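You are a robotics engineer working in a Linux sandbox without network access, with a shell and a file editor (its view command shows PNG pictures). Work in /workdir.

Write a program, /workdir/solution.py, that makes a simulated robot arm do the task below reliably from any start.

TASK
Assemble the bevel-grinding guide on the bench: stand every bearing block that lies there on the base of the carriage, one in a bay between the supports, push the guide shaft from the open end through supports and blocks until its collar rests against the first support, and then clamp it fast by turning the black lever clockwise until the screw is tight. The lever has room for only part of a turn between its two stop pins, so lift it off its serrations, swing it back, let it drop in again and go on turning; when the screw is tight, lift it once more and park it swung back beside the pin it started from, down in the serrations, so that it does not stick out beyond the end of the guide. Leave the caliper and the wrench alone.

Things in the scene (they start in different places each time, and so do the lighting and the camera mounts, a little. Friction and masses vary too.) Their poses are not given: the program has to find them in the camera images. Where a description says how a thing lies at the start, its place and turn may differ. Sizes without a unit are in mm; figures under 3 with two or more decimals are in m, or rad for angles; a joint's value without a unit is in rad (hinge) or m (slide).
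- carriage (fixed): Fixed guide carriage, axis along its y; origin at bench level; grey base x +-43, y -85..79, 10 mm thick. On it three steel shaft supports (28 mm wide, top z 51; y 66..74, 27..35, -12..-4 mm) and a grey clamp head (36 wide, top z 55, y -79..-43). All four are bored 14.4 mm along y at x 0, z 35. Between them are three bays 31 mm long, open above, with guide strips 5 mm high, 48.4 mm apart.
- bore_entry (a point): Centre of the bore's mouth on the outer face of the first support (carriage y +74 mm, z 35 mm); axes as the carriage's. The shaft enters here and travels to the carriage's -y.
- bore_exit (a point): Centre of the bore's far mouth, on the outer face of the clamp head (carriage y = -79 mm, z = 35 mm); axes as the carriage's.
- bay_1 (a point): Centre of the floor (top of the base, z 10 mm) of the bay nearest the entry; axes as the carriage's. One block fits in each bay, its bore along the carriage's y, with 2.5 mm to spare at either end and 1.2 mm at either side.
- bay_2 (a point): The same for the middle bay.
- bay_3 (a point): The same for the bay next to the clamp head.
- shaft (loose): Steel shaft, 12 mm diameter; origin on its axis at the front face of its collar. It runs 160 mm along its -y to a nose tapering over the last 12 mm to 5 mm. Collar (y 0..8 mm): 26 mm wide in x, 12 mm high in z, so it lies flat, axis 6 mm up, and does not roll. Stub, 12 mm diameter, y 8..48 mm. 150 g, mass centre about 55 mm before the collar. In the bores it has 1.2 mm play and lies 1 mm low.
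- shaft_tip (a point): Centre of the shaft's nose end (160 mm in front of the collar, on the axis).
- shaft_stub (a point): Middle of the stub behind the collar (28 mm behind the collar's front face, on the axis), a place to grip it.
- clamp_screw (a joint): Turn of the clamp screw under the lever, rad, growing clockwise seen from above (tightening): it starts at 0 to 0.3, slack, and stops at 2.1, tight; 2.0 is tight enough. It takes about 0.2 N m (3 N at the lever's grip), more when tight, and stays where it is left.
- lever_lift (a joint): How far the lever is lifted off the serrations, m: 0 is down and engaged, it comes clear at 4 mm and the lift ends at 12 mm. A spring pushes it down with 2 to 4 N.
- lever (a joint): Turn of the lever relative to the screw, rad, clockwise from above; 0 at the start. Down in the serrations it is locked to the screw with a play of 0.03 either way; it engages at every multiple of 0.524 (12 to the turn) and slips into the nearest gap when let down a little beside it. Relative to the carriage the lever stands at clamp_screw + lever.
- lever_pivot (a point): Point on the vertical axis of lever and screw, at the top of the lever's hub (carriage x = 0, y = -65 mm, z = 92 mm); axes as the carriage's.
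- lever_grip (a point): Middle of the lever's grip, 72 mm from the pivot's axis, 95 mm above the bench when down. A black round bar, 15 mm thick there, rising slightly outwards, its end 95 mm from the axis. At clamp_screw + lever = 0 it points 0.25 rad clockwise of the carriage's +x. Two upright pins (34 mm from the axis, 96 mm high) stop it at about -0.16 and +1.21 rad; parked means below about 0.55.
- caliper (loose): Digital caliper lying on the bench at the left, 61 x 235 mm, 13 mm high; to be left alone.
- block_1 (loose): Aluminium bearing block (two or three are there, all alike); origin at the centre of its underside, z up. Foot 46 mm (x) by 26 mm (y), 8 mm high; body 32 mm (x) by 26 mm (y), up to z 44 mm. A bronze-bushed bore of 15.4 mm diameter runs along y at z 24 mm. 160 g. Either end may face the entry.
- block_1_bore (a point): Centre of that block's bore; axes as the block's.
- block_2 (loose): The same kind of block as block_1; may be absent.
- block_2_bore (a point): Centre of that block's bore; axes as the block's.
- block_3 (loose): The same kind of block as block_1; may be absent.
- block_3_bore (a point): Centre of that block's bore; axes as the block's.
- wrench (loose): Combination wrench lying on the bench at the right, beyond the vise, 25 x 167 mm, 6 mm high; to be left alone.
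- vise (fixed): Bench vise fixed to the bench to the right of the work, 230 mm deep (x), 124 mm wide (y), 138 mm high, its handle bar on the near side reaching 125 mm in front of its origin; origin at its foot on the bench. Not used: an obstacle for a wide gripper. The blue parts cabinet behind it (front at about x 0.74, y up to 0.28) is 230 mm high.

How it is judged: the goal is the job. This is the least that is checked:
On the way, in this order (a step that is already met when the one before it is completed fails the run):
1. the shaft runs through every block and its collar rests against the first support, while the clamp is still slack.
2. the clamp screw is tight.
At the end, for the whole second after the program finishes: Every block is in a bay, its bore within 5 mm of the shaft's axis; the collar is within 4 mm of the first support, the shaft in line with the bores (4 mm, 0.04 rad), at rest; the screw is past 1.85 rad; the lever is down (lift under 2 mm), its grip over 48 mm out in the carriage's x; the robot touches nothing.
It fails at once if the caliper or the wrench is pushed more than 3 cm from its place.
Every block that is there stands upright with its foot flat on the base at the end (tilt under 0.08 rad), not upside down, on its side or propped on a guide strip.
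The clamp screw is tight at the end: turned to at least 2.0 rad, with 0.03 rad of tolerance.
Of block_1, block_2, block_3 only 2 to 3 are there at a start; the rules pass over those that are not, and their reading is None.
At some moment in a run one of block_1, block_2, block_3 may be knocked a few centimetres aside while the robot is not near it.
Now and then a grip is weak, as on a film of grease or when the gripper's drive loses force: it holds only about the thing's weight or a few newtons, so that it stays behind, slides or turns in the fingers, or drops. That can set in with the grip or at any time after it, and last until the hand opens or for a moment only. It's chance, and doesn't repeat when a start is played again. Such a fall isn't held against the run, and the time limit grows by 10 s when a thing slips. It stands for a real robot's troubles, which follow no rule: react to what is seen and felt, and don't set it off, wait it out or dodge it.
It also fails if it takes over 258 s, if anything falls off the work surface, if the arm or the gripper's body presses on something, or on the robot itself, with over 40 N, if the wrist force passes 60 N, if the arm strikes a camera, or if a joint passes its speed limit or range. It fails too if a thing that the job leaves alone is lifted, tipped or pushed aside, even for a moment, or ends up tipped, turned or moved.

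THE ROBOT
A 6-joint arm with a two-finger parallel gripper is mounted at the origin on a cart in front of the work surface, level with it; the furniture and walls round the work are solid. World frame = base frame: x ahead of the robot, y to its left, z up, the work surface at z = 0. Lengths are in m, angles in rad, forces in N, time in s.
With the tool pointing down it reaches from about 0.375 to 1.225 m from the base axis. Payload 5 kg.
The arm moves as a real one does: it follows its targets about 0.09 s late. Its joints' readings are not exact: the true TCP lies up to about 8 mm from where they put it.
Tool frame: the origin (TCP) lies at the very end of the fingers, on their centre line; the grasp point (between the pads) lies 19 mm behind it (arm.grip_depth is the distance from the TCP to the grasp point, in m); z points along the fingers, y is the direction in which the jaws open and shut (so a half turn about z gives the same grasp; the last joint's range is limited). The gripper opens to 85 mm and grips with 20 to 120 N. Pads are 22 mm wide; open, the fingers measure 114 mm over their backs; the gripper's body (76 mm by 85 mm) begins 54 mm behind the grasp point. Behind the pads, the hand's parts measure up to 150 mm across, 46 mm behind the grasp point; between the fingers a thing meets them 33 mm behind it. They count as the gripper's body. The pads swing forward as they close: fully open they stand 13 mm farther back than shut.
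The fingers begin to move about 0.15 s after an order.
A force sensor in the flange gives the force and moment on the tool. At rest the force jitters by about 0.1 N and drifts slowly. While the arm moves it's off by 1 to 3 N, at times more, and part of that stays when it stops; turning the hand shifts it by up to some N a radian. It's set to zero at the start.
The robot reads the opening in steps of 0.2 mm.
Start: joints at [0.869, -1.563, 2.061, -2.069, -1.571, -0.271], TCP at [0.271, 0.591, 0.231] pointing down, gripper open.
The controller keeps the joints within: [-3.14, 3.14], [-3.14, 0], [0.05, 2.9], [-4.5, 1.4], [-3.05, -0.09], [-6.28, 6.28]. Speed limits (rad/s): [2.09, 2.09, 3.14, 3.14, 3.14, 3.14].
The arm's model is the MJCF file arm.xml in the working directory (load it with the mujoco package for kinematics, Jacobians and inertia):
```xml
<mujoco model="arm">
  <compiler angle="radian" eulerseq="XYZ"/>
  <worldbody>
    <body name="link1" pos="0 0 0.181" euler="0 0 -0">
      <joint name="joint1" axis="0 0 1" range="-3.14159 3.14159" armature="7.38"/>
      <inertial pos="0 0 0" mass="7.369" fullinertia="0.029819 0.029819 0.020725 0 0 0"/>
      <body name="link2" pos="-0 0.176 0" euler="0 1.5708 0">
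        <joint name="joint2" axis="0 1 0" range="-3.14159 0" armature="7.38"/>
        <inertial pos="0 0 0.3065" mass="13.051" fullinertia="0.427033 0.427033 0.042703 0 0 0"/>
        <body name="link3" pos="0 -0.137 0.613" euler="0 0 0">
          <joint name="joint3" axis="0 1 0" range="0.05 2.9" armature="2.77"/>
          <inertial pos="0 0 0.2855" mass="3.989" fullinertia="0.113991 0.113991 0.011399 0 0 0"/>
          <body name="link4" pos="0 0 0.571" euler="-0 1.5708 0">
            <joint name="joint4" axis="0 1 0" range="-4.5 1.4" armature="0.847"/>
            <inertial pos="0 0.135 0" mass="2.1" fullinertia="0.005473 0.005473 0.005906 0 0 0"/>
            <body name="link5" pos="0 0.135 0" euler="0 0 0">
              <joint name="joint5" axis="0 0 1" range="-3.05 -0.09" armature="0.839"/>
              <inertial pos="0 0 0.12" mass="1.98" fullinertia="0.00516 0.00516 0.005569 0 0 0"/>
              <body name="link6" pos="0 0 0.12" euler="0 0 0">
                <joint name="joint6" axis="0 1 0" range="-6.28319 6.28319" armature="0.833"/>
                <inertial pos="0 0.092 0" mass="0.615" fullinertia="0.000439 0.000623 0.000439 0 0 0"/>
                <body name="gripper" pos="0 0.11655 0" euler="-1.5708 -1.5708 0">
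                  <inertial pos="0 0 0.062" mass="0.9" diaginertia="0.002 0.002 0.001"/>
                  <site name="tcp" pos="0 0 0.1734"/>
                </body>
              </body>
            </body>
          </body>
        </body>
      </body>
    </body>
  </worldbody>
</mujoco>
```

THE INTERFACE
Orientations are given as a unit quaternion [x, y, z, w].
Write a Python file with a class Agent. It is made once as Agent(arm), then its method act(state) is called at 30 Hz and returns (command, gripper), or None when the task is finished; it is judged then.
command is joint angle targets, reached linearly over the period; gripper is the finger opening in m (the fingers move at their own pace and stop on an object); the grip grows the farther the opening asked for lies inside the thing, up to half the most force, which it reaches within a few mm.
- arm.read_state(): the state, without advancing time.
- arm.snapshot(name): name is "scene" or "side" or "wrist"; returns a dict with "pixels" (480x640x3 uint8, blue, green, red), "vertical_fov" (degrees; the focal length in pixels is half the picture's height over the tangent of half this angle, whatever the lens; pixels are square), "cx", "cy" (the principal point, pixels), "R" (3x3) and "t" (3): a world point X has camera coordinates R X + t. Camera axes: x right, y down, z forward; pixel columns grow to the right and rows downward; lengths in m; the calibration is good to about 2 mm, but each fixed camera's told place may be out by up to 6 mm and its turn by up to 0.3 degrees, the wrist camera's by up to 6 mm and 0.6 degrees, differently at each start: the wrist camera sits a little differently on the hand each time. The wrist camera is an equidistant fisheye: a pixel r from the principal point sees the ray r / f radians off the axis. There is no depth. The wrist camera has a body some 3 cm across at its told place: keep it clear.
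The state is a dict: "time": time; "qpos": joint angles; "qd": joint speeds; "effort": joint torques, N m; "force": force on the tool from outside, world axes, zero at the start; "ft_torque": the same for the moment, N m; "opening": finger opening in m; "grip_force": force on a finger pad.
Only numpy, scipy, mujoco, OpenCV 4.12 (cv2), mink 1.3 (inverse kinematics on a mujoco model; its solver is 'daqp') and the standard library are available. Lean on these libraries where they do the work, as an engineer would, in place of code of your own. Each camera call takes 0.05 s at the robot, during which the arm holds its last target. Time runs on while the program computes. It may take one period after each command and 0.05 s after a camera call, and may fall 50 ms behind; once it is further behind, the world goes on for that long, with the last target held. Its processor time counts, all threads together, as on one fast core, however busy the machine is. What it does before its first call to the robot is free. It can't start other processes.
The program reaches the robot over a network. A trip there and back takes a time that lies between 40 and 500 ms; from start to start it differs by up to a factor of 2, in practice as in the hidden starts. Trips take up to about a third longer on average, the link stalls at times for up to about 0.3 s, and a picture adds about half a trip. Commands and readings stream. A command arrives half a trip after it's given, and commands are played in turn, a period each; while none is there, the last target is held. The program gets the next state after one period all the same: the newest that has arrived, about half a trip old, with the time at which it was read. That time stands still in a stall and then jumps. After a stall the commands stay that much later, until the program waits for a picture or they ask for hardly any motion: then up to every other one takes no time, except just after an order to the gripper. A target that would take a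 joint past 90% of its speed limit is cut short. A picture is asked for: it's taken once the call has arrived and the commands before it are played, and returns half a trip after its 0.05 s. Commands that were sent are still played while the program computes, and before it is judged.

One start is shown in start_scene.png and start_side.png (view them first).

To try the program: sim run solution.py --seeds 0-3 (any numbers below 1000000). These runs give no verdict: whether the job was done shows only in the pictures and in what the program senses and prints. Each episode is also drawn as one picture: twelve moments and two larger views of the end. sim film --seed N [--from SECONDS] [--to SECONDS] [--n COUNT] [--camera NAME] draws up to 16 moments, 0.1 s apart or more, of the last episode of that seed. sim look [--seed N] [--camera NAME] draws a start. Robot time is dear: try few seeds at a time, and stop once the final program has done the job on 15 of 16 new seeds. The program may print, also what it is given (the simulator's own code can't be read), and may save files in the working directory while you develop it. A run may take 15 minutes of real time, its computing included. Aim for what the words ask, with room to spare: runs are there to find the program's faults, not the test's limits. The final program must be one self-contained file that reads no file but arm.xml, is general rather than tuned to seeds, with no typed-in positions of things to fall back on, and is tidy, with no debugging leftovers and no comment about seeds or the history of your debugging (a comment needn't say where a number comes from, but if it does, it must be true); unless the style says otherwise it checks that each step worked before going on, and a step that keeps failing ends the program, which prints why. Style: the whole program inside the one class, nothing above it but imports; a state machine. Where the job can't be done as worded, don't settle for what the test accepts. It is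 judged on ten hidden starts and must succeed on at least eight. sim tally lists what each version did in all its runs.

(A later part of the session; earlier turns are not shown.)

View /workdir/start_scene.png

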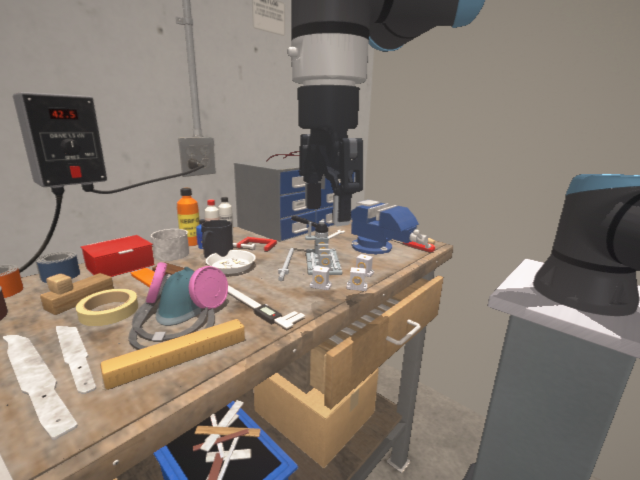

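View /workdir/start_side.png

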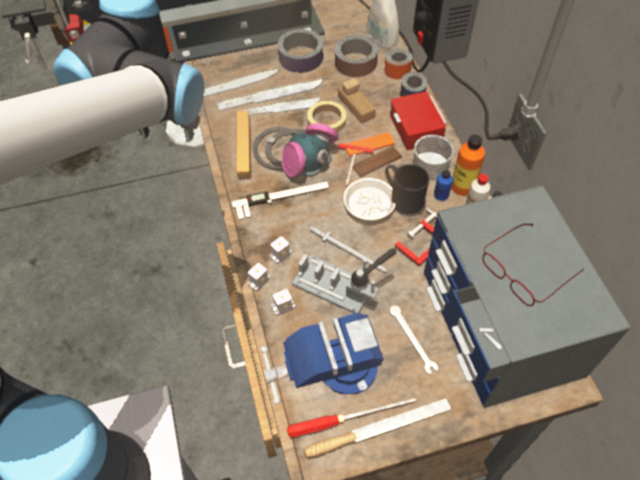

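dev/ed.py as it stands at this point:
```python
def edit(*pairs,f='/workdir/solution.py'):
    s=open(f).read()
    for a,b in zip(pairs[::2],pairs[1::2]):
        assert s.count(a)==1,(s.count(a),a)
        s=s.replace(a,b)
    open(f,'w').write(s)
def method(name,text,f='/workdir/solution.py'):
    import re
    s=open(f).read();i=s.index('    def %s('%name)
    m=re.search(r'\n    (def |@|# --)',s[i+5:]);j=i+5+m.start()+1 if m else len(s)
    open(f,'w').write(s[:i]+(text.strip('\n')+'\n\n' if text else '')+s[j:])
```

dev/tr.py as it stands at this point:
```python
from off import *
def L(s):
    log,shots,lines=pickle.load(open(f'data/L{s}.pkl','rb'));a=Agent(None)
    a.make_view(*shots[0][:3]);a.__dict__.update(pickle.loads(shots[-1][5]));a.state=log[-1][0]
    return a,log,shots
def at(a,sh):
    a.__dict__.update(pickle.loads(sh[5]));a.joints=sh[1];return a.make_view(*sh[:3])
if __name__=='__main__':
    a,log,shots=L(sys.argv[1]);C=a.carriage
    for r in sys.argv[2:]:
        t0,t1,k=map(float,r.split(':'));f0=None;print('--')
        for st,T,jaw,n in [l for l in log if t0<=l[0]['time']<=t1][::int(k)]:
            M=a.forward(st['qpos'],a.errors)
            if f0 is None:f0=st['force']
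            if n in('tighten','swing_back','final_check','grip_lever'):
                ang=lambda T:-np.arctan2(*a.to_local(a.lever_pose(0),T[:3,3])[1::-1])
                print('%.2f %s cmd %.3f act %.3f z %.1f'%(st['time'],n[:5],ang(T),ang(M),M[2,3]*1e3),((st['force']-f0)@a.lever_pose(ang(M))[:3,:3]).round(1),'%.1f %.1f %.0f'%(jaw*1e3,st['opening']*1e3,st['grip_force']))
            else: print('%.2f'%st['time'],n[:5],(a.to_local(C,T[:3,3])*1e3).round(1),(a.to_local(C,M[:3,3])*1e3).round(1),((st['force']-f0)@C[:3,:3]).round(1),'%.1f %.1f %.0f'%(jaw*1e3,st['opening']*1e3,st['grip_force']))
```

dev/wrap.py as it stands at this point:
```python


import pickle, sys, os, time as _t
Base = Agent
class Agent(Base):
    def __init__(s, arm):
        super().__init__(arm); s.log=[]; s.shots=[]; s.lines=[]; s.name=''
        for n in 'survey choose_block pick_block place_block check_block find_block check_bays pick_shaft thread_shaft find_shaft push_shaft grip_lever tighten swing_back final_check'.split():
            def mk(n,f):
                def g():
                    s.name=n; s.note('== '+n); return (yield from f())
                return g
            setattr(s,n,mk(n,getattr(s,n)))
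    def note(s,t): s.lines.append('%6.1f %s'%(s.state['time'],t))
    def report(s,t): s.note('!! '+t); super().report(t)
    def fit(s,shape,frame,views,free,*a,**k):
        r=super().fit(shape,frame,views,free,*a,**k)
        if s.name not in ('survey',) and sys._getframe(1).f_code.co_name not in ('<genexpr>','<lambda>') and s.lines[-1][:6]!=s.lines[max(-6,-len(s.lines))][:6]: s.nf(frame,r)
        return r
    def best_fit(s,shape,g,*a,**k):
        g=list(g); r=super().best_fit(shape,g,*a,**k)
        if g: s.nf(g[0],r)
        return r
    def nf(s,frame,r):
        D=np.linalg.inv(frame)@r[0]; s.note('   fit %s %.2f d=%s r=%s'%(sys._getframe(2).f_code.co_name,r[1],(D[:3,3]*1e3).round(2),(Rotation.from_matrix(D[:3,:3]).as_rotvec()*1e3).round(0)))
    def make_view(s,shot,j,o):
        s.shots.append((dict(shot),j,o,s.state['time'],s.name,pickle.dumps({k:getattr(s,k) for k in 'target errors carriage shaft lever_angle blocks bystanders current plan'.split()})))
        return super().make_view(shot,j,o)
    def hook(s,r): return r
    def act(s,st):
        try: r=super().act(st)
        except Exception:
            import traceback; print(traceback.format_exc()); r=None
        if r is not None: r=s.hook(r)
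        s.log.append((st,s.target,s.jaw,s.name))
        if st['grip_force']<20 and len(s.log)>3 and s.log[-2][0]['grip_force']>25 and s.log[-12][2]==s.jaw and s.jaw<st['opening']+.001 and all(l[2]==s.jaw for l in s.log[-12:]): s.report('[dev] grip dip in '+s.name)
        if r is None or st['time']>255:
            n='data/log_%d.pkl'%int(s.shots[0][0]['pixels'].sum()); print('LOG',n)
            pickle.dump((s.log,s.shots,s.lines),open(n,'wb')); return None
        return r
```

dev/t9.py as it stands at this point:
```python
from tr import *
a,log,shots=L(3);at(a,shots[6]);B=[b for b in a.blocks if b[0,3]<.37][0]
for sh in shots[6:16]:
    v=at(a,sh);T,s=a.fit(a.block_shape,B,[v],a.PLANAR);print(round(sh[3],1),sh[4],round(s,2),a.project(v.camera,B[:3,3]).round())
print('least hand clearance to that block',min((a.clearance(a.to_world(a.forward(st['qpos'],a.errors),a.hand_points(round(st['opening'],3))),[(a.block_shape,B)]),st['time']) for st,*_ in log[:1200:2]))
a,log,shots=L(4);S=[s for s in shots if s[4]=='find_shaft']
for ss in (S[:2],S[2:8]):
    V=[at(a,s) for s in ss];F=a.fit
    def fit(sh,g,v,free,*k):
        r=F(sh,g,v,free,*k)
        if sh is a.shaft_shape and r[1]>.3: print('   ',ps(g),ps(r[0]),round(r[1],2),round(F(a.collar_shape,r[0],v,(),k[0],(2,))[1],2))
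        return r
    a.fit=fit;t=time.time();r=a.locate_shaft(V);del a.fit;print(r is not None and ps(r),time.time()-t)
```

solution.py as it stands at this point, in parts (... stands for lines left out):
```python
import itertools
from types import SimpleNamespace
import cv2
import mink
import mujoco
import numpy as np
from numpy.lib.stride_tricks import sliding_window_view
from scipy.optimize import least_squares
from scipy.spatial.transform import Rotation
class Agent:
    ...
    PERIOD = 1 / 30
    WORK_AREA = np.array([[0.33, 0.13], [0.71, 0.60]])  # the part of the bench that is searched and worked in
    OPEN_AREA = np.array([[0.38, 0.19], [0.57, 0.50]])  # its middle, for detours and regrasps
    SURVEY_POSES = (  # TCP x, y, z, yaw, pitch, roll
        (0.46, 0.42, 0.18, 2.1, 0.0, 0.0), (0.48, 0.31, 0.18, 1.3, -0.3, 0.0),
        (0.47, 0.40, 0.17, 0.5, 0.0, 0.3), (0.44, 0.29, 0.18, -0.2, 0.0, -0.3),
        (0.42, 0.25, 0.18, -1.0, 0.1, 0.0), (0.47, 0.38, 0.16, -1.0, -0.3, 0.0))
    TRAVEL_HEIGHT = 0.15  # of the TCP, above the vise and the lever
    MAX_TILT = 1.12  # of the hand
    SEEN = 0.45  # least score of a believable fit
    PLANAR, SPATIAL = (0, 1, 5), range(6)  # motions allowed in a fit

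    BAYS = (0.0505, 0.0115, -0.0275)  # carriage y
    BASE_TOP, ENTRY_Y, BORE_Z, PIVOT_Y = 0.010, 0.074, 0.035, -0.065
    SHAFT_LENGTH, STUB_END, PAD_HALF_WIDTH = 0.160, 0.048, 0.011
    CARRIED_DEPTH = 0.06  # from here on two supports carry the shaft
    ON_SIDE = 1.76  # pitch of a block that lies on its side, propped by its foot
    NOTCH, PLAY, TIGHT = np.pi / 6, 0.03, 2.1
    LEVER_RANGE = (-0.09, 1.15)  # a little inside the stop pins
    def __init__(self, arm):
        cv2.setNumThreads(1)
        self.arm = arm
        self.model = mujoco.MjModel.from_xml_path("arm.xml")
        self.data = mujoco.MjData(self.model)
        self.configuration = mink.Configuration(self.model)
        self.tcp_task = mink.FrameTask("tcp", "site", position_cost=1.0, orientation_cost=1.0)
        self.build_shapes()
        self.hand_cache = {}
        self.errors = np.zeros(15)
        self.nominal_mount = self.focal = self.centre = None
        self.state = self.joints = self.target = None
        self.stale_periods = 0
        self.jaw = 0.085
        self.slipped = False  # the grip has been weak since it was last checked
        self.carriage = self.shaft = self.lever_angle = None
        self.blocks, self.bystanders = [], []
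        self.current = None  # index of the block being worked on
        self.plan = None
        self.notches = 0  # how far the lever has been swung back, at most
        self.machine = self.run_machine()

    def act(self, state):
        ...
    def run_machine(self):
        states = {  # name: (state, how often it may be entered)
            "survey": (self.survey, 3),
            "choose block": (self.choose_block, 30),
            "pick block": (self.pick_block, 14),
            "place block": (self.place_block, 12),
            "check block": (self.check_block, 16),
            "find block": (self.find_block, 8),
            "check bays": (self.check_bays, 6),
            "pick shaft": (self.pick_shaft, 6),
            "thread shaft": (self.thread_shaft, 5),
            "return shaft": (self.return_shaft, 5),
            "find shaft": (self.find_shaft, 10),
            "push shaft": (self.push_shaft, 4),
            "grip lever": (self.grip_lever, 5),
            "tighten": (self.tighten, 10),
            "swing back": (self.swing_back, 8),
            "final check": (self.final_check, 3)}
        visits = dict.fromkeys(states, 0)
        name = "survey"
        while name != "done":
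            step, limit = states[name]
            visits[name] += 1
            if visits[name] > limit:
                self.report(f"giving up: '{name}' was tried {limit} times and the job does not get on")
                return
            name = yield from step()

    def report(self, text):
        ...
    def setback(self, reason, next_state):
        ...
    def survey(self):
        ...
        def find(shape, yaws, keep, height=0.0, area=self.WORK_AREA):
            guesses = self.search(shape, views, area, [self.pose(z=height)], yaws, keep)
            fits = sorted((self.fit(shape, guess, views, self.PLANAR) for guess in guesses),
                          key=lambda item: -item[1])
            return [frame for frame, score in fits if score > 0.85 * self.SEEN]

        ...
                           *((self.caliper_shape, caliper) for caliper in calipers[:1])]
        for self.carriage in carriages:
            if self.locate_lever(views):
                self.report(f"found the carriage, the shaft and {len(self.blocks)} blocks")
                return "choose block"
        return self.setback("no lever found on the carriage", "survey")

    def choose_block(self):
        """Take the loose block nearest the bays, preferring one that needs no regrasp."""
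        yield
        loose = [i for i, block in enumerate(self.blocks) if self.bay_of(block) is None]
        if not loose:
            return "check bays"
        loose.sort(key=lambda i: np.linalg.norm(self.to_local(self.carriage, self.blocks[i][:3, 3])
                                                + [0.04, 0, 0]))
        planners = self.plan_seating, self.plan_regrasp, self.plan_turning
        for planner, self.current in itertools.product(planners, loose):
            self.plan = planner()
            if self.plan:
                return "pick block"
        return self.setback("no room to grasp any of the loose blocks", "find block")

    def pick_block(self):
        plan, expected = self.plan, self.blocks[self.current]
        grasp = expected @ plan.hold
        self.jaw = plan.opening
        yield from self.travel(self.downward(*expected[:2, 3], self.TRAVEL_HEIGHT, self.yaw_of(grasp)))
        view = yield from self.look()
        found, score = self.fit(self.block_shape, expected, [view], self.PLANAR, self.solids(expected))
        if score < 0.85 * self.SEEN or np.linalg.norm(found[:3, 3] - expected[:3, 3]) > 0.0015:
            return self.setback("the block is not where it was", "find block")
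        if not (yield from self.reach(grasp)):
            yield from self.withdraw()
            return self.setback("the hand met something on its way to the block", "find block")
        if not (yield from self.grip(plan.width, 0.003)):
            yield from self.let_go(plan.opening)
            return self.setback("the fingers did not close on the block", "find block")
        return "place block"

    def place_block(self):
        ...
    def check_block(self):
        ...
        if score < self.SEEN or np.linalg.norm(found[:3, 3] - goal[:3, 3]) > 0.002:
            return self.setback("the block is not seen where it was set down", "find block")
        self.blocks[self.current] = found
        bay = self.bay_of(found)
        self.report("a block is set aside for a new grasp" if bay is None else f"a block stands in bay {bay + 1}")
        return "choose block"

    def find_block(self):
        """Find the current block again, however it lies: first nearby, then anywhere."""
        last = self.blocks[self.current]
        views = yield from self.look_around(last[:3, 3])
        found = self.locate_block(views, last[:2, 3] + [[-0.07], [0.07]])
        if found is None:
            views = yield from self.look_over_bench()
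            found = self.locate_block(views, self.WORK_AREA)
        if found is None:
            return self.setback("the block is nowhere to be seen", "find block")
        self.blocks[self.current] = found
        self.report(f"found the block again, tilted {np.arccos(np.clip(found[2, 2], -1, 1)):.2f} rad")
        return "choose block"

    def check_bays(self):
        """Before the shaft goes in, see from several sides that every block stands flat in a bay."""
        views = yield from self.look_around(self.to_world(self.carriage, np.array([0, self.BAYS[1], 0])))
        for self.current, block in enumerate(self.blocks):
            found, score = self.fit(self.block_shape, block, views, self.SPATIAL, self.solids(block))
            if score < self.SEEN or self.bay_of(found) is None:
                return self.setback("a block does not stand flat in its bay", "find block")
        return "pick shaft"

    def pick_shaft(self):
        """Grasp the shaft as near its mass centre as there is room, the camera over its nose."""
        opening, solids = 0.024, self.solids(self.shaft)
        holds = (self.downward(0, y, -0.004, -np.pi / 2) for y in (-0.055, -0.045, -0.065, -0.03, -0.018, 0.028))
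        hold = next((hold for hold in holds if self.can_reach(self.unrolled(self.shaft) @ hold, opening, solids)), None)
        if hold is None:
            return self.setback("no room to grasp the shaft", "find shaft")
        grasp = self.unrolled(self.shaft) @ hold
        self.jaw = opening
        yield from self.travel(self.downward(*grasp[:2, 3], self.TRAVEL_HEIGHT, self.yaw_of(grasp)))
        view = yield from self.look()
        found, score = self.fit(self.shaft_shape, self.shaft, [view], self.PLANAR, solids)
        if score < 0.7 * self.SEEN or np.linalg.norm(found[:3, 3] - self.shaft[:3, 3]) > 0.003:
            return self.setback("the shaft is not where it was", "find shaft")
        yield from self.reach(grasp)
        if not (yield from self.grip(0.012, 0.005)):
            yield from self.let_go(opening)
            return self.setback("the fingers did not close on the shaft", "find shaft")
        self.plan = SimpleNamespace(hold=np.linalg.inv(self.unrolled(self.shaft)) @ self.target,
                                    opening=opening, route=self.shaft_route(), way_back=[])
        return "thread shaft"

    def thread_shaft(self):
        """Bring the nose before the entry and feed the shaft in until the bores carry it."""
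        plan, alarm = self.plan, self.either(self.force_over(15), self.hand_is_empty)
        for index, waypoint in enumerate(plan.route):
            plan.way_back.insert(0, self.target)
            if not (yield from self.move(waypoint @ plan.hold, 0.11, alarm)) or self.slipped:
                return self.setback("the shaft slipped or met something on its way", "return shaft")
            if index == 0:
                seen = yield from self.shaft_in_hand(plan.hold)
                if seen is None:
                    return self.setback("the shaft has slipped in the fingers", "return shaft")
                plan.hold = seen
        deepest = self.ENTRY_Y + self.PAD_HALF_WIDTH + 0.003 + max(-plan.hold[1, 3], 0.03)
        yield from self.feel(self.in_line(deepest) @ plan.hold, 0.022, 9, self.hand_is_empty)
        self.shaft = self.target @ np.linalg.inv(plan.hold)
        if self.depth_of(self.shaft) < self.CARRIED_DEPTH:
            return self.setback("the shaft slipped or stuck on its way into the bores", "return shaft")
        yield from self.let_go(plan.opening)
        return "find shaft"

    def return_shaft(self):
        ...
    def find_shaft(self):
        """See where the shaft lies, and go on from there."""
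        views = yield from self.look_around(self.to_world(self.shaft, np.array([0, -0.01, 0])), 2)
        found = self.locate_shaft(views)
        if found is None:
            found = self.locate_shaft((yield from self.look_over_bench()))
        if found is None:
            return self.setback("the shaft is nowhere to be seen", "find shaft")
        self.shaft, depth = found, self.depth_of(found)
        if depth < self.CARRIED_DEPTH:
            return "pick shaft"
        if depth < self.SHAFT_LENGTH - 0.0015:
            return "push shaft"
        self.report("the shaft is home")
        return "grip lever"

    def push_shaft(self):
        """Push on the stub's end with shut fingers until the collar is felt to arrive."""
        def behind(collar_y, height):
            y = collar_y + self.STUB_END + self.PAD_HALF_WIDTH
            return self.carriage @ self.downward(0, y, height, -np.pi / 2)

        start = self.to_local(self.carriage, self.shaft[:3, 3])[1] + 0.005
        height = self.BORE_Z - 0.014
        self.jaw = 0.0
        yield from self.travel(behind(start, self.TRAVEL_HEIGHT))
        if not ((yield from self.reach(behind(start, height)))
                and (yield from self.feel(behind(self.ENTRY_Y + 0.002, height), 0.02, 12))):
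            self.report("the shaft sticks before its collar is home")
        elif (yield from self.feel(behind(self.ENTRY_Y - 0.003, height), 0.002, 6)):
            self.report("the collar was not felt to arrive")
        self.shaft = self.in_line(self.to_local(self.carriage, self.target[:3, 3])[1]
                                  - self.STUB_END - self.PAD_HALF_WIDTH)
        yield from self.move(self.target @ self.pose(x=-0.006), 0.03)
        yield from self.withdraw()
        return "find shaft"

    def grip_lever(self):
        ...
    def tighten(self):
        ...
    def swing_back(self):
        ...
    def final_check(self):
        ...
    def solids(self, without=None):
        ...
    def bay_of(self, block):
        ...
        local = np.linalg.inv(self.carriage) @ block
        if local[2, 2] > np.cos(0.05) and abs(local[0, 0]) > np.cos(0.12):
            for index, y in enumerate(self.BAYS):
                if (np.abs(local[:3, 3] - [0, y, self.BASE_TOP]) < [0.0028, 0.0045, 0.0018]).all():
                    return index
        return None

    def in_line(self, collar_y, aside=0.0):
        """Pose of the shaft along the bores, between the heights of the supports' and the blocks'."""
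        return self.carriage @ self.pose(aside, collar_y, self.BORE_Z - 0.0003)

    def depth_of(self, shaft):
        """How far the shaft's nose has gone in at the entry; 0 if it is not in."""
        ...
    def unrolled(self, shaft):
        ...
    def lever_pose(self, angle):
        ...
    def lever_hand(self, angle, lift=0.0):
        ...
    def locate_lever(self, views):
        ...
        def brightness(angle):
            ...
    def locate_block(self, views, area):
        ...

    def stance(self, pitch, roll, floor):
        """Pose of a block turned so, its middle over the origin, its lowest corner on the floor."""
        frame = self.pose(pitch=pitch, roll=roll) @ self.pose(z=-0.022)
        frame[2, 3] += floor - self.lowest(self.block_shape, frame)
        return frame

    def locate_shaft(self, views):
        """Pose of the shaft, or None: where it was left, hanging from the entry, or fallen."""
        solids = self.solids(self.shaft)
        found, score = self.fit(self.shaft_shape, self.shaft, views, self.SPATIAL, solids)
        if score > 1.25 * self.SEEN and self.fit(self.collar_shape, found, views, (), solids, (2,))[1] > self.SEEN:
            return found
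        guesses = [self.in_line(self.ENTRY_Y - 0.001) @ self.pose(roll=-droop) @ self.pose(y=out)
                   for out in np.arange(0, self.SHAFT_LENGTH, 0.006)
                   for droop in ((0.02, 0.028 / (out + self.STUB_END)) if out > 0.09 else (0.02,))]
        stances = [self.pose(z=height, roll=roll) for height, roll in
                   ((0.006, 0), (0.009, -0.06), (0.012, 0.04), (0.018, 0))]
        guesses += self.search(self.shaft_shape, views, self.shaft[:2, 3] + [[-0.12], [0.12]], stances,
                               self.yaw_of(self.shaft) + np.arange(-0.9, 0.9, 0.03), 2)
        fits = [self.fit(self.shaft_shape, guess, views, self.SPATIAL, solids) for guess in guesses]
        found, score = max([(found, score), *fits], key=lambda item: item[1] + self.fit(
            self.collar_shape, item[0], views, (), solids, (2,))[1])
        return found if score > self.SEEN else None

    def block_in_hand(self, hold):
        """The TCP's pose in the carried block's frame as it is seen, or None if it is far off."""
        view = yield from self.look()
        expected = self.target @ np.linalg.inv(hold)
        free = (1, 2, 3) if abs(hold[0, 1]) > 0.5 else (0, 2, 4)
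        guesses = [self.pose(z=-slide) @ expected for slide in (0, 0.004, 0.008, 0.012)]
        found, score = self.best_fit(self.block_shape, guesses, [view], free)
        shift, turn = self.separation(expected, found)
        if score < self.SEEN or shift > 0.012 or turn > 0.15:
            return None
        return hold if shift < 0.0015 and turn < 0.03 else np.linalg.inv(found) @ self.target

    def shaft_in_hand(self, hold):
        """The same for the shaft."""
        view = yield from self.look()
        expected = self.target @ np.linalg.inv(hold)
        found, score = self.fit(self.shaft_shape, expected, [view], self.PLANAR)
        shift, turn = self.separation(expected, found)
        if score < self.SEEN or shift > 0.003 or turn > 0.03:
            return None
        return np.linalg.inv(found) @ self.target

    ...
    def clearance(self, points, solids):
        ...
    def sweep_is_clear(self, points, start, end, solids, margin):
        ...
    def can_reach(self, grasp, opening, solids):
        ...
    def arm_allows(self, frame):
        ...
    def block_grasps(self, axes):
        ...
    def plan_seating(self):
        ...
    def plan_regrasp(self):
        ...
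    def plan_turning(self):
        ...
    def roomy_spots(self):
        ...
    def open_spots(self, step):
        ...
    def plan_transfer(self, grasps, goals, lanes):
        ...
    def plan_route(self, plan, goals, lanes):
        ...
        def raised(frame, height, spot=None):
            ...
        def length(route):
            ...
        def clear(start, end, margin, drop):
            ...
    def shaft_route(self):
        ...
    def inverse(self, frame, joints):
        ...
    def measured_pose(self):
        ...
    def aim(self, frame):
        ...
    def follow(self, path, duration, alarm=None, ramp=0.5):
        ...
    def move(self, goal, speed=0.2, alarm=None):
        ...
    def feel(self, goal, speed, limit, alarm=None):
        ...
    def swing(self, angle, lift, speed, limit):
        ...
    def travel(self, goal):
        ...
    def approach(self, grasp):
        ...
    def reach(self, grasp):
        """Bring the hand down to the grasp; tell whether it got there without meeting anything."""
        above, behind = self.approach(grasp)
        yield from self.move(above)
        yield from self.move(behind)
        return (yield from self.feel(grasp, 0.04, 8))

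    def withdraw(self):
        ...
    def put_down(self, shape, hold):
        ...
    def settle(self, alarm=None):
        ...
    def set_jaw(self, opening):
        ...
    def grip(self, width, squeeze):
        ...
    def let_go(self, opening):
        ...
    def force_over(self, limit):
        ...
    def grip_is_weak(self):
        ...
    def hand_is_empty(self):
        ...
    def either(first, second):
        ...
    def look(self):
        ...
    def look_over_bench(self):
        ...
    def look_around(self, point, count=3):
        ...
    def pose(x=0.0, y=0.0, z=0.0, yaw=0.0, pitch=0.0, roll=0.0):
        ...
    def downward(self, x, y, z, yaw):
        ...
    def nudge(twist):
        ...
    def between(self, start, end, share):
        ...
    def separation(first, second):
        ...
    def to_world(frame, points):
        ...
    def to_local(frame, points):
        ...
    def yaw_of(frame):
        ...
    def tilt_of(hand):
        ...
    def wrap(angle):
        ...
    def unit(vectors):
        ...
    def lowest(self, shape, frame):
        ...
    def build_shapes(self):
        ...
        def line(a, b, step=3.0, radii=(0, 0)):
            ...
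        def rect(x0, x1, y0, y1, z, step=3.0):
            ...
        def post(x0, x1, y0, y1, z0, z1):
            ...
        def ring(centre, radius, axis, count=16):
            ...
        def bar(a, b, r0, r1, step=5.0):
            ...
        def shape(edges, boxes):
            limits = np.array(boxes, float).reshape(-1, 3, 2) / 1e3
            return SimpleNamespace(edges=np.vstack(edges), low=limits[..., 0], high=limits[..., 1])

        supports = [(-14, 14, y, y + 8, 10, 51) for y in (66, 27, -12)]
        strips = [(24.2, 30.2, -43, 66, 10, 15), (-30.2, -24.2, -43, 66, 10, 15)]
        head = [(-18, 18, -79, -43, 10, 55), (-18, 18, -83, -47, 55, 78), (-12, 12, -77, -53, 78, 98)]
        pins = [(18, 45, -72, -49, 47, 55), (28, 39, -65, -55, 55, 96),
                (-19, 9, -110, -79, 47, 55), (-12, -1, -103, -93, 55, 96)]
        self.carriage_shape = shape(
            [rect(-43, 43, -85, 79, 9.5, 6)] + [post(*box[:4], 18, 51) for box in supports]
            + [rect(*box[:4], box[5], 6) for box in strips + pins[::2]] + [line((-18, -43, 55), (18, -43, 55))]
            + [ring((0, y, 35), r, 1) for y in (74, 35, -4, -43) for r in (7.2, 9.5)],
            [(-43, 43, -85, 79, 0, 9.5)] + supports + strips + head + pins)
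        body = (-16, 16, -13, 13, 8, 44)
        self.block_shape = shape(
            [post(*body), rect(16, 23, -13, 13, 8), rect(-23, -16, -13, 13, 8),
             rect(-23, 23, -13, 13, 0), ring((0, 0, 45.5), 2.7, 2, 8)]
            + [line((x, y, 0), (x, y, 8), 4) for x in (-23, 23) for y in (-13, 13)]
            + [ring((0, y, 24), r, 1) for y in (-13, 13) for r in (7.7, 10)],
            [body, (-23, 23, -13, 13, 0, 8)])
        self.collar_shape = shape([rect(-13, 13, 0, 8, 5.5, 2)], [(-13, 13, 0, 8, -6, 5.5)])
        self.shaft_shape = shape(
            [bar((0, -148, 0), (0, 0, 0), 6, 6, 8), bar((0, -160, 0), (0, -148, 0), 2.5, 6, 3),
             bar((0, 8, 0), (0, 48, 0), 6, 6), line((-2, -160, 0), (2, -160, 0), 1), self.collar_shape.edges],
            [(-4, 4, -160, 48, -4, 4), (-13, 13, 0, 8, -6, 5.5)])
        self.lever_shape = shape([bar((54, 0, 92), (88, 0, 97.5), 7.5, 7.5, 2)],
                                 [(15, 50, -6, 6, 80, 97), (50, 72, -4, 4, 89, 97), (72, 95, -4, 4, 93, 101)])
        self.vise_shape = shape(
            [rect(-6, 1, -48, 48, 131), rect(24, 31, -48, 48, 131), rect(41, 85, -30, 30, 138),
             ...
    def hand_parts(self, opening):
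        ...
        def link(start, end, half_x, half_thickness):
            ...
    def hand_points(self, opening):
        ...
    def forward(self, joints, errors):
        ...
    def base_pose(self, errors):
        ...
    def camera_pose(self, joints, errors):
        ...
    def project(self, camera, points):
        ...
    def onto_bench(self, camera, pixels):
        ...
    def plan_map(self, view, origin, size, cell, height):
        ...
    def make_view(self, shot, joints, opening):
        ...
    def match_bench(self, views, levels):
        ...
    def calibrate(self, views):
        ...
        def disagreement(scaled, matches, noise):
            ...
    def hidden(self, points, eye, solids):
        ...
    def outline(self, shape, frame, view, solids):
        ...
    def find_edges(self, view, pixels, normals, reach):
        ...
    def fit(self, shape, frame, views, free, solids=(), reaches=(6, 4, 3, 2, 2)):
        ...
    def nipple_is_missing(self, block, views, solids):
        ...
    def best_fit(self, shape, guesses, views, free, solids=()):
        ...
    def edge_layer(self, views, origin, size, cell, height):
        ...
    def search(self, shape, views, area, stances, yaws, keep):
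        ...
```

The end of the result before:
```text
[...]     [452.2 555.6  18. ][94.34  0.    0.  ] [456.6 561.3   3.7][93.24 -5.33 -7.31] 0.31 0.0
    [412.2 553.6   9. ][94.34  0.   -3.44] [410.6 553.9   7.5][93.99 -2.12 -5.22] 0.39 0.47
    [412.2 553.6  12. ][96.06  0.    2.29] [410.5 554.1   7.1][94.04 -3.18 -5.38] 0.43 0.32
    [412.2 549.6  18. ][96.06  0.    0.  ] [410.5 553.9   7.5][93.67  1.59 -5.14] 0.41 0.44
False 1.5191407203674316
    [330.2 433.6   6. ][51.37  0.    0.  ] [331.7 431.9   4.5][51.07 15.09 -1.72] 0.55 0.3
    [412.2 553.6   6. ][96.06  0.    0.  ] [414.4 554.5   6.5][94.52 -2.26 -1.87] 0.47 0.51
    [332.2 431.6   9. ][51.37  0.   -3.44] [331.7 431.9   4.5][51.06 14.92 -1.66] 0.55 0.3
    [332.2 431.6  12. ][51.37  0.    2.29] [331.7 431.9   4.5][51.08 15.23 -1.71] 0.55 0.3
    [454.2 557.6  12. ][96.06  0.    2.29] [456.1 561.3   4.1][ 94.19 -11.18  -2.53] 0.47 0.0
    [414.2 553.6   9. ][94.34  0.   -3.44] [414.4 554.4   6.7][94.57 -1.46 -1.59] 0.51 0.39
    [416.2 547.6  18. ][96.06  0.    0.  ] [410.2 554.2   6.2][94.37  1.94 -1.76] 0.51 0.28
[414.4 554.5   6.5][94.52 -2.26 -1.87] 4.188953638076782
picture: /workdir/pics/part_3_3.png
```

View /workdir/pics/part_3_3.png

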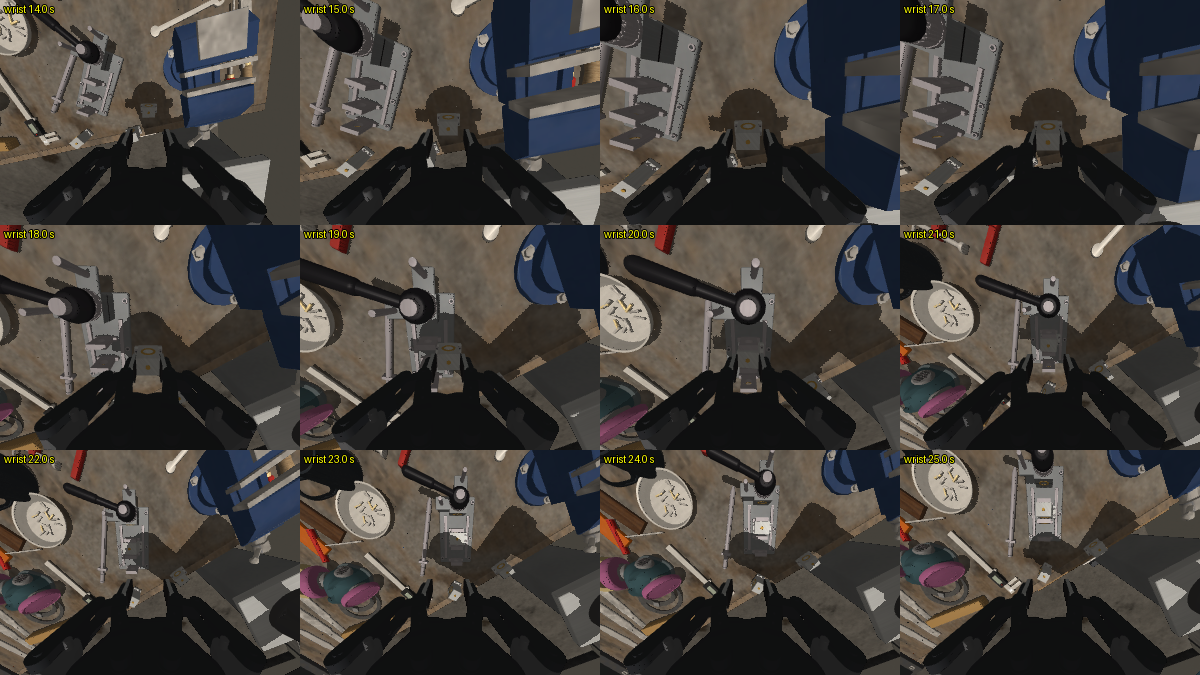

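```bash
cd /workdir/dev; python3 - <<'E'
from ed import *
method('choose_block','''
    def choose_block(self):
        """Take the loose block nearest the bench's edge, of those that can be grasped."""
        yield
        loose = [i for i, block in enumerate(self.blocks) if self.bay_of(block) is None]
        if not loose:
            return "check bays" if self.stock_taken or len(self.blocks) == len(self.BAYS) else "take stock"
        loose.sort(key=lambda i: self.blocks[i][0, 3] - self.on_carriage(self.blocks[i]))
        planners = self.plan_seating, self.plan_regrasp, self.plan_turning
        for self.current, planner in itertools.product(loose, planners):
            self.plan = planner()
            if self.plan:
                return "pick block"
        return self.setback("no room to grasp any of the loose blocks", "take stock")
''')
method('find_block','''
    def find_block(self):
        """Find the current block again near where it was, however it lies."""
        last = self.blocks.pop(self.current)
        views = yield from self.look_around(last[:3, 3])
        found = self.locate_block(views, last[:2, 3] + [[-0.07], [0.07]], leaning=True)
        if found is None:
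            return self.setback("the block is not near where it was", "take stock")
        self.blocks.append(found)
        self.report(f"found the block again, tilted {np.arccos(np.clip(found[2, 2], -1, 1)):.2f} rad")
        return "choose block"

    def take_stock(self):
        """Look over the whole bench afresh for blocks that are not in a bay."""
        views = yield from self.look_over_bench()
        self.blocks = [block for block in self.blocks if self.bay_of(block) is not None]
        while len(self.blocks) < len(self.BAYS):
            found = self.locate_block(views, self.WORK_AREA, leaning=False)
            if found is None:
                break
            self.blocks.append(found)
        if len(self.blocks) < 2:
            return self.setback("fewer than two blocks are to be seen", "take stock")
        self.report(f"there are {len(self.blocks)} blocks in all")
        self.stock_taken = True
        return "choose block"
''')
method('check_bays','''
    def check_bays(self):
        """See that every block stands flat in a bay, before the shaft goes in and once it is home."""
        views = yield from self.look_around(self.to_world(self.carriage, np.array([0, self.BAYS[1], 0])))
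        threaded = self.depth_of(self.shaft) > 0
        for self.current, block in enumerate(self.blocks):
            guesses = [self.carriage @ self.pose(0, self.BAYS[self.bay_of(block)] + y, self.BASE_TOP)
                       for y in (-0.002, 0, 0.002)]
            found, score = self.fit_block(guesses, views, self.solids(block))
            if score < self.GLIMPSED or self.bay_of(found) is None:
                return self.setback("a block is not seen to stand flat in its bay",
                                    "check bays" if threaded else "find block")
            self.blocks[self.current] = found
        return "grip lever" if threaded else "pick shaft"
''')
method('locate_block','''
    def locate_block(self, views, area, leaning):
        """Pose of a block not yet known within the area, or None; likelier stances are tried first."""
        groups = [([self.stance(0, 0, floor) for floor in (0, self.BASE_TOP)], 6),
                  ([self.stance(*turn, 0) for turn in ((0, np.pi / 2), (self.ON_SIDE, 0), (np.pi, 0))], 6)]
        if leaning:
            groups.append(([self.stance(pitch, roll, floor) for floor in (0, 0.006, 0.012)
                            for roll in np.arange(-4, 6) * np.pi / 10
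                            for pitch in np.linspace(0, np.pi, 1 + round(11 * np.cos(roll)))], 1))
        solids, middle, yaws = self.solids(), np.array([[0, 0, 0.022]]), np.arange(0, 2 * np.pi, 0.16)
        best, best_score = None, self.SEEN
        for stances, keep in groups:
            guesses = (guess for guess in self.search(self.block_shape, views, area, stances, yaws, keep)
                       if self.clearance(self.to_world(guess, middle), solids) > 0.009)
            found, score = self.fit_block(itertools.islice(guesses, 30), views, solids)
            if score > best_score:
                best, best_score = found, score
            if best_score > self.CERTAIN:
                break
        return best

    def fit_block(self, guesses, views, solids):
        """The best free fit of a block, or a fit flat on bench or base if that is about as good."""
        found, score = self.best_fit(self.block_shape, guesses, views, self.SPATIAL, solids)
        if found is not None and found[2, 2] > np.cos(0.15):
            x, y, z = self.to_world(found, np.array([0, 0, 0.035]))
            floor = self.BASE_TOP if z > 0.04 else 0.0
            flat = self.fit(self.block_shape, self.pose(x, y, floor, self.yaw_of(found)), views, self.PLANAR, solids)
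            if flat[1] > score - 0.05:
                return flat
        return found, score
''')
method('locate_shaft','''
    def locate_shaft(self, views):
        """Pose of the shaft, or None: where it was left, hanging from the entry, or fallen."""
        solids = self.solids(self.shaft)

        def rated(guess):
            frame, score = self.fit(self.shaft_shape, guess, views, self.SPATIAL, solids)
            collar = self.fit(self.collar_shape, frame, views, (), solids, (2,))[1]
            return frame, (2 * score + collar) / 3

        def best(guesses):
            return max(map(rated, guesses), key=lambda item: item[1])

        found, score = rated(self.shaft)
        if score < self.CERTAIN:
            hanging = [self.in_line(self.ENTRY_Y) @ self.pose(z=-0.001, roll=-droop) @ self.pose(y=out)
                       for out in np.arange(0, self.SHAFT_LENGTH, 0.006)
                       for droop in ((0.03, 0.028 / (out + self.STUB_END)) if out > 0.09 else (0.02,))]
            stances = [self.pose(z=height, roll=roll) for height, roll in
                       ((0.006, 0), (0.009, -0.06), (0.012, 0.04), (0.018, 0))]
            fallen = self.search(self.shaft_shape, views, self.shaft[:2, 3] + [[-0.12], [0.12]], stances,
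                                 self.yaw_of(self.unrolled(self.shaft)) + np.arange(-0.8, 0.8, 0.03), 4)
            fallen = [guess for guess in fallen if self.clearance(
                self.to_world(guess, self.shaft_shape.edges[:, :3] * [0, 1, 0]), self.bystanders) > 0.0035]
            found, _ = best([found, *hanging, *fallen])
            found, score = best([found] + [self.unrolled(found) @ self.pose(y=y, pitch=turn) for y in (-0.003, 0.003)
                                           for turn in np.arange(6) * np.pi / 6])
        if score < self.GLIMPSED:
            return None
        if abs(found[2, 1]) < 0.035 and self.to_world(found, np.array([0, -0.055, 0]))[2] < 0.0075:
            return self.pose(*found[:2, 3], 0.006, self.yaw_of(self.unrolled(found)))  # flat on the bench
        return found
''')
edit("    SEEN = 0.45  # least score of a believable fit\n","    GLIMPSED, SEEN, CERTAIN = 0.38, 0.45, 0.55  # scores of a fit\n",
"if score > 0.85 * self.SEEN]","if score > self.GLIMPSED]",
"if score < 0.85 * self.SEEN or","if score < self.GLIMPSED or",
"if score < 0.7 * self.SEEN or np.linalg.norm(found[:3, 3] - self.shaft[:3, 3]) > 0.003:","if score < self.GLIMPSED or abs(self.to_local(found, grasp[:3, 3])[0]) > 0.004:",
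"self.fit(self.shaft_shape, self.shaft, [view], self.PLANAR, solids)","self.fit(self.rod_shape, self.unrolled(self.shaft), [view], self.PLANAR, solids)",
"self.fit(self.shaft_shape, expected, [view], self.PLANAR)","self.best_fit(self.rod_shape, guesses, [view], self.PLANAR)",
'''        found, score = self.best_fit(self.rod_shape, guesses''','''        guesses = [expected @ self.pose(y=y) for y in (0, -0.003, 0.003)]
        found, score = self.best_fit(self.rod_shape, guesses''',
"shift > 0.003 or turn > 0.03","shift > 0.006 or turn > 0.03",
'''        self.shaft_shape = shape(
''','''        self.rod_shape = shape(
''',
''' 1), self.collar_shape.edges],
            [(-4, 4, -160, 48, -4, 4), (-13, 13, 0, 8, -6, 5.5)])''',''' 1)], [])
        self.shaft_shape = shape([self.rod_shape.edges, self.collar_shape.edges],
                                 [(-4, 4, -160, 48, -4, 4), (-13, 13, 0, 8, -6, 5.5)])''',
'''        self.report("the shaft is home")
        return "grip lever"''','''        self.report("the shaft is home")
        return "check bays"''',
'''            "check bays": (self.check_bays, 6),''','''            "take stock": (self.take_stock, 4),
            "check bays": (self.check_bays, 7),''',
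"        self.plan = None\n","        self.stock_taken = False\n        self.plan = None\n",
'''    def in_line(''','''    def on_carriage(self, block):
        """Whether the block lies on the base or against it, in the way of the others."""
        return (np.abs(self.to_local(self.carriage, block[:3, 3])[:2]) < [0.06, 0.085]).all()

    def in_line(''',
"loose.sort(key=lambda i: self.blocks[i][0, 3] - self.on_carriage(self.blocks[i]))","loose.sort(key=lambda i: (not self.on_carriage(self.blocks[i]), self.blocks[i][0, 3]))",
'"""Take the loose block nearest the bench\'s edge, of those that can be grasped."""','"""Take first a block that has fallen on the carriage, then the one nearest the bench\'s edge."""',
'''        yield from self.feel(self.in_line(deepest) @ plan.hold, 0.022, 9, self.hand_is_empty)
''','''        if (yield from self.feel(plan.route[-1] @ self.pose(y=-0.01) @ plan.hold, 0.012, 12, self.hand_is_empty)):
            yield from self.feel(self.in_line(deepest) @ plan.hold, 0.018, 14, self.hand_is_empty)
''',
"self.move(waypoint @ plan.hold, 0.11, alarm)","self.move(waypoint @ plan.hold, 0.04 if index == 2 else 0.09, alarm)",
"height), 0.02, 12)","height), 0.015, 12)","self.feel(grasp, 0.04, 8)","self.feel(grasp, 0.03, 8)",
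"        yield from self.reach(grasp)\n","        yield from self.reach(self.pose(z=max(0.0, 0.002 - grasp[2, 3])) @ grasp)\n")
edit("s.shots.append((dict(shot),","if len(s.shots)<60: s.shots.append((dict(shot),",f='wrap.py')
E
cd ..; cat > dev/t9.py <<'E'
from tr import *
a,log,shots=L('4a');S=[s for s in shots if s[4]=='find_shaft']
for ss in (S[:2],S[2:8]):
    V=[at(a,s) for s in ss];t=time.time();r=a.locate_shaft(V);print(r is not None and ps(r),time.time()-t)
for n in ('3a','2a','8','23','6','1','0','4a'):
    a,log,shots=L(n);Ci=np.linalg.inv(a.carriage)
    import itertools
    for name,g in itertools.groupby(shots,lambda s:s[4]):
        g=list(g)[:3]
        if name=='check_bays' or (name=='find_block' and n=='3a' and g[0][3]<30):
            V=[at(a,s) for s in g]
            if name=='find_block':
                b=a.blocks.pop(a.current);a.blocks=[a.locate_block(V,b[:2,3]+[[-.07],[.07]],True)]
            for b in a.blocks:
                s6=a.fit(a.block_shape,b,V,a.SPATIAL,a.solids(b));r=a.fit_block([b],V,a.solids(b))
                x,y,z=a.to_world(s6[0],np.array([0,0,.035]));fl=a.fit(a.block_shape,a.pose(x,y,.01,a.yaw_of(b)),V,a.PLANAR,a.solids(b))
                print(n,name,ps(Ci@s6[0]),round(s6[1],2),round(fl[1],2),a.bay_of(r[0]))
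        if name=='find_shaft' and n!='4a':
            V=[at(a,s) for s in g];t=time.time();r=a.locate_shaft(V);print(n,'shaft',ps(Ci@r),round(time.time()-t,1))
        if name=='thread_shaft':
            v=at(a,g[0]);E=a.target@np.linalg.inv(a.plan.hold)
            print(n,'inhand',[(ps(np.linalg.inv(E)@r[0]),round(float(r[1]),2)) for r in (a.fit(a.rod_shape,E@a.pose(y=y),[v],a.PLANAR) for y in (0,-.003,.003))])
E
OMP_NUM_THREADS=1 python3 dev/t9.py
```

```text
[332.  431.8   6. ][51.44  0.    0.  ] 1.9177970886230469
[332.4 431.6   6. ][51.29  0.    0.  ] 5.349837779998779
3a find_block [-4.3  9.6 12.1][179.48  -6.34  -0.01] 0.63 0.52 None
2a check_bays [ 0.5 11.3 10.2][-0.16 -0.5  -3.42] 0.62 0.65 1
2a check_bays [ 0.1 50.2 10. ][ 0.05 -0.33 -0.44] 0.69 0.68 0
2a check_bays [  0.  -28.    9.8][-0.15 -0.29 -0.89] 0.72 0.7 2
2a check_bays [ 0.5 15.1  9.8][-0.4  -0.43  1.62] 0.67 0.66 1
2a check_bays [ 0.1 50.4  9.7][ 0.14 -0.36 -0.14] 0.69 0.68 0
2a check_bays [ -0.  -28.1   9.7][-0.26 -0.26 -0.98] 0.72 0.69 2
2a inhand [('[-0.2 -0.5  0. ][0.14 0.   0.  ]', 0.53), ('[-0.5 -3.8  0. ][0.31 0.   0.  ]', 0.4), ('[-0.3  3.2  0. ][0.13 0.   0.  ]', 0.49)]
2a shaft [ 61.6 174.5   6. ][-3.22  0.    0.  ] 2.0
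2a inhand [('[-0.1  0.   0. ][-0.12  0.    0.  ]', 0.66), ('[-0.1 -3.   0. ][-0.16  0.    0.  ]', 0.61), ('[-0.  3.  0.][-0.17  0.    0.  ]', 0.62)]
2a shaft [-3.3 64.8 13.3][ 1.42 45.77  2.64] 3.0
8 check_bays [  1.4 -25.    9.8][ 0.16 -0.33  0.23] 0.72 0.72 2
8 check_bays [-0.2 52.1 10.1][0.27 0.15 1.72] 0.73 0.65 0
8 check_bays [ 0.1 10.9 10.2][-0.04 -0.11 -0.75] 0.71 0.7 1
8 inhand [('[-0.5 -0.2  0. ][0.1 0.  0. ]', 0.54), ('[-0.8 -4.3  0. ][0.44 0.   0.  ]', 0.34), ('[-0.5  2.7  0. ][0.13 0.   0.  ]', 0.5)]
8 shaft [ -0.3 143.   31.3][ 0.45 -4.19 -3.56] 2.9
23 check_bays [ 0.  11.4 10.4][ 0.32 -0.27 -0.31] 0.74 0.73 1
23 check_bays [ 0.2 51.8 10.2][-0.05 -0.33  1.79] 0.8 0.74 0
23 inhand [('[-0.2 -0.6  0. ][0.08 0.   0.  ]', 0.69), ('[-0.2 -0.6  0. ][0.08 0.   0.  ]', 0.69), ('[-0.5  3.1  0. ][0.23 0.   0.  ]', 0.56)]
23 shaft [ -0.  143.5  30.6][-0.1   3.89 -2.62] 2.7
6 check_bays [ -0.2 -26.2   9.9][-179.64   -0.16    0.35] 0.64 0.64 2
6 check_bays [-0.3 11.9 10.1][0.38 0.18 0.5 ] 0.69 0.69 1
6 check_bays [ 1.5 52.9  9.8][ 0.05 -0.45 -0.05] 0.68 0.68 0
6 inhand [('[ 0.1 -0.2  0. ][0.06 0.   0.  ]', 0.59), ('[ 0.  -5.1  0. ][0.08 0.   0.  ]', 0.41), ('[0.1 3.3 0. ][0.07 0.   0.  ]', 0.49)]
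6 shaft [  0.4 143.1  30.9][-0.2   2.24 -2.74] 2.6
1 check_bays [-0.2 51.   9.6][0.11 0.28 0.51] 0.68 0.69 0
1 check_bays [ 0.1 12.2  9.9][-0.38 -0.07  0.96] 0.71 0.68 1
1 inhand [('[-0.5 -0.1  0. ][0.26 0.   0.  ]', 0.65), ('[-0.5 -4.   0. ][0.27 0.   0.  ]', 0.48), ('[-0.6  2.8  0. ][0.29 0.   0.  ]', 0.57)]
1 shaft [ -0.1 143.4  31.1][ 0.31 -2.67 -2.51] 2.5
0 check_bays [ 0.2 50.6  9.8][-0.32 -0.17  0.25] 0.67 0.67 0
0 check_bays [-0. 12. 10.][-0.08 -0.08  0.62] 0.73 0.71 1
0 inhand [('[-0.1 -0.3  0. ][0. 0. 0.]', 0.63), ('[-0.5 -2.5  0. ][0.29 0.   0.  ]', 0.45), ('[-0.1  2.8  0. ][0.04 0.   0.  ]', 0.52)]
0 shaft [-0.1 70.9 34.8][-161.95   80.46 -161.5 ] 2.4
4a check_bays [ -0.7 -27.8  10.3][ 0.3   0.79 -0.66] 0.66 0.66 2
4a check_bays [-0.4 52.6 10. ][0.43 0.11 2.43] 0.7 0.65 0
4a check_bays [ 0.2 11.  10.1][-0.52 -0.29 -0.19] 0.69 0.7 1
4a inhand [('[-0.6 -0.4  0. ][0.35 0.   0.  ]', 0.6), ('[-0.9 -4.8  0. ][0.5 0.  0. ]', 0.44), ('[-0.5  3.3  0. ][0.24 0.   0.  ]', 0.55)]
```

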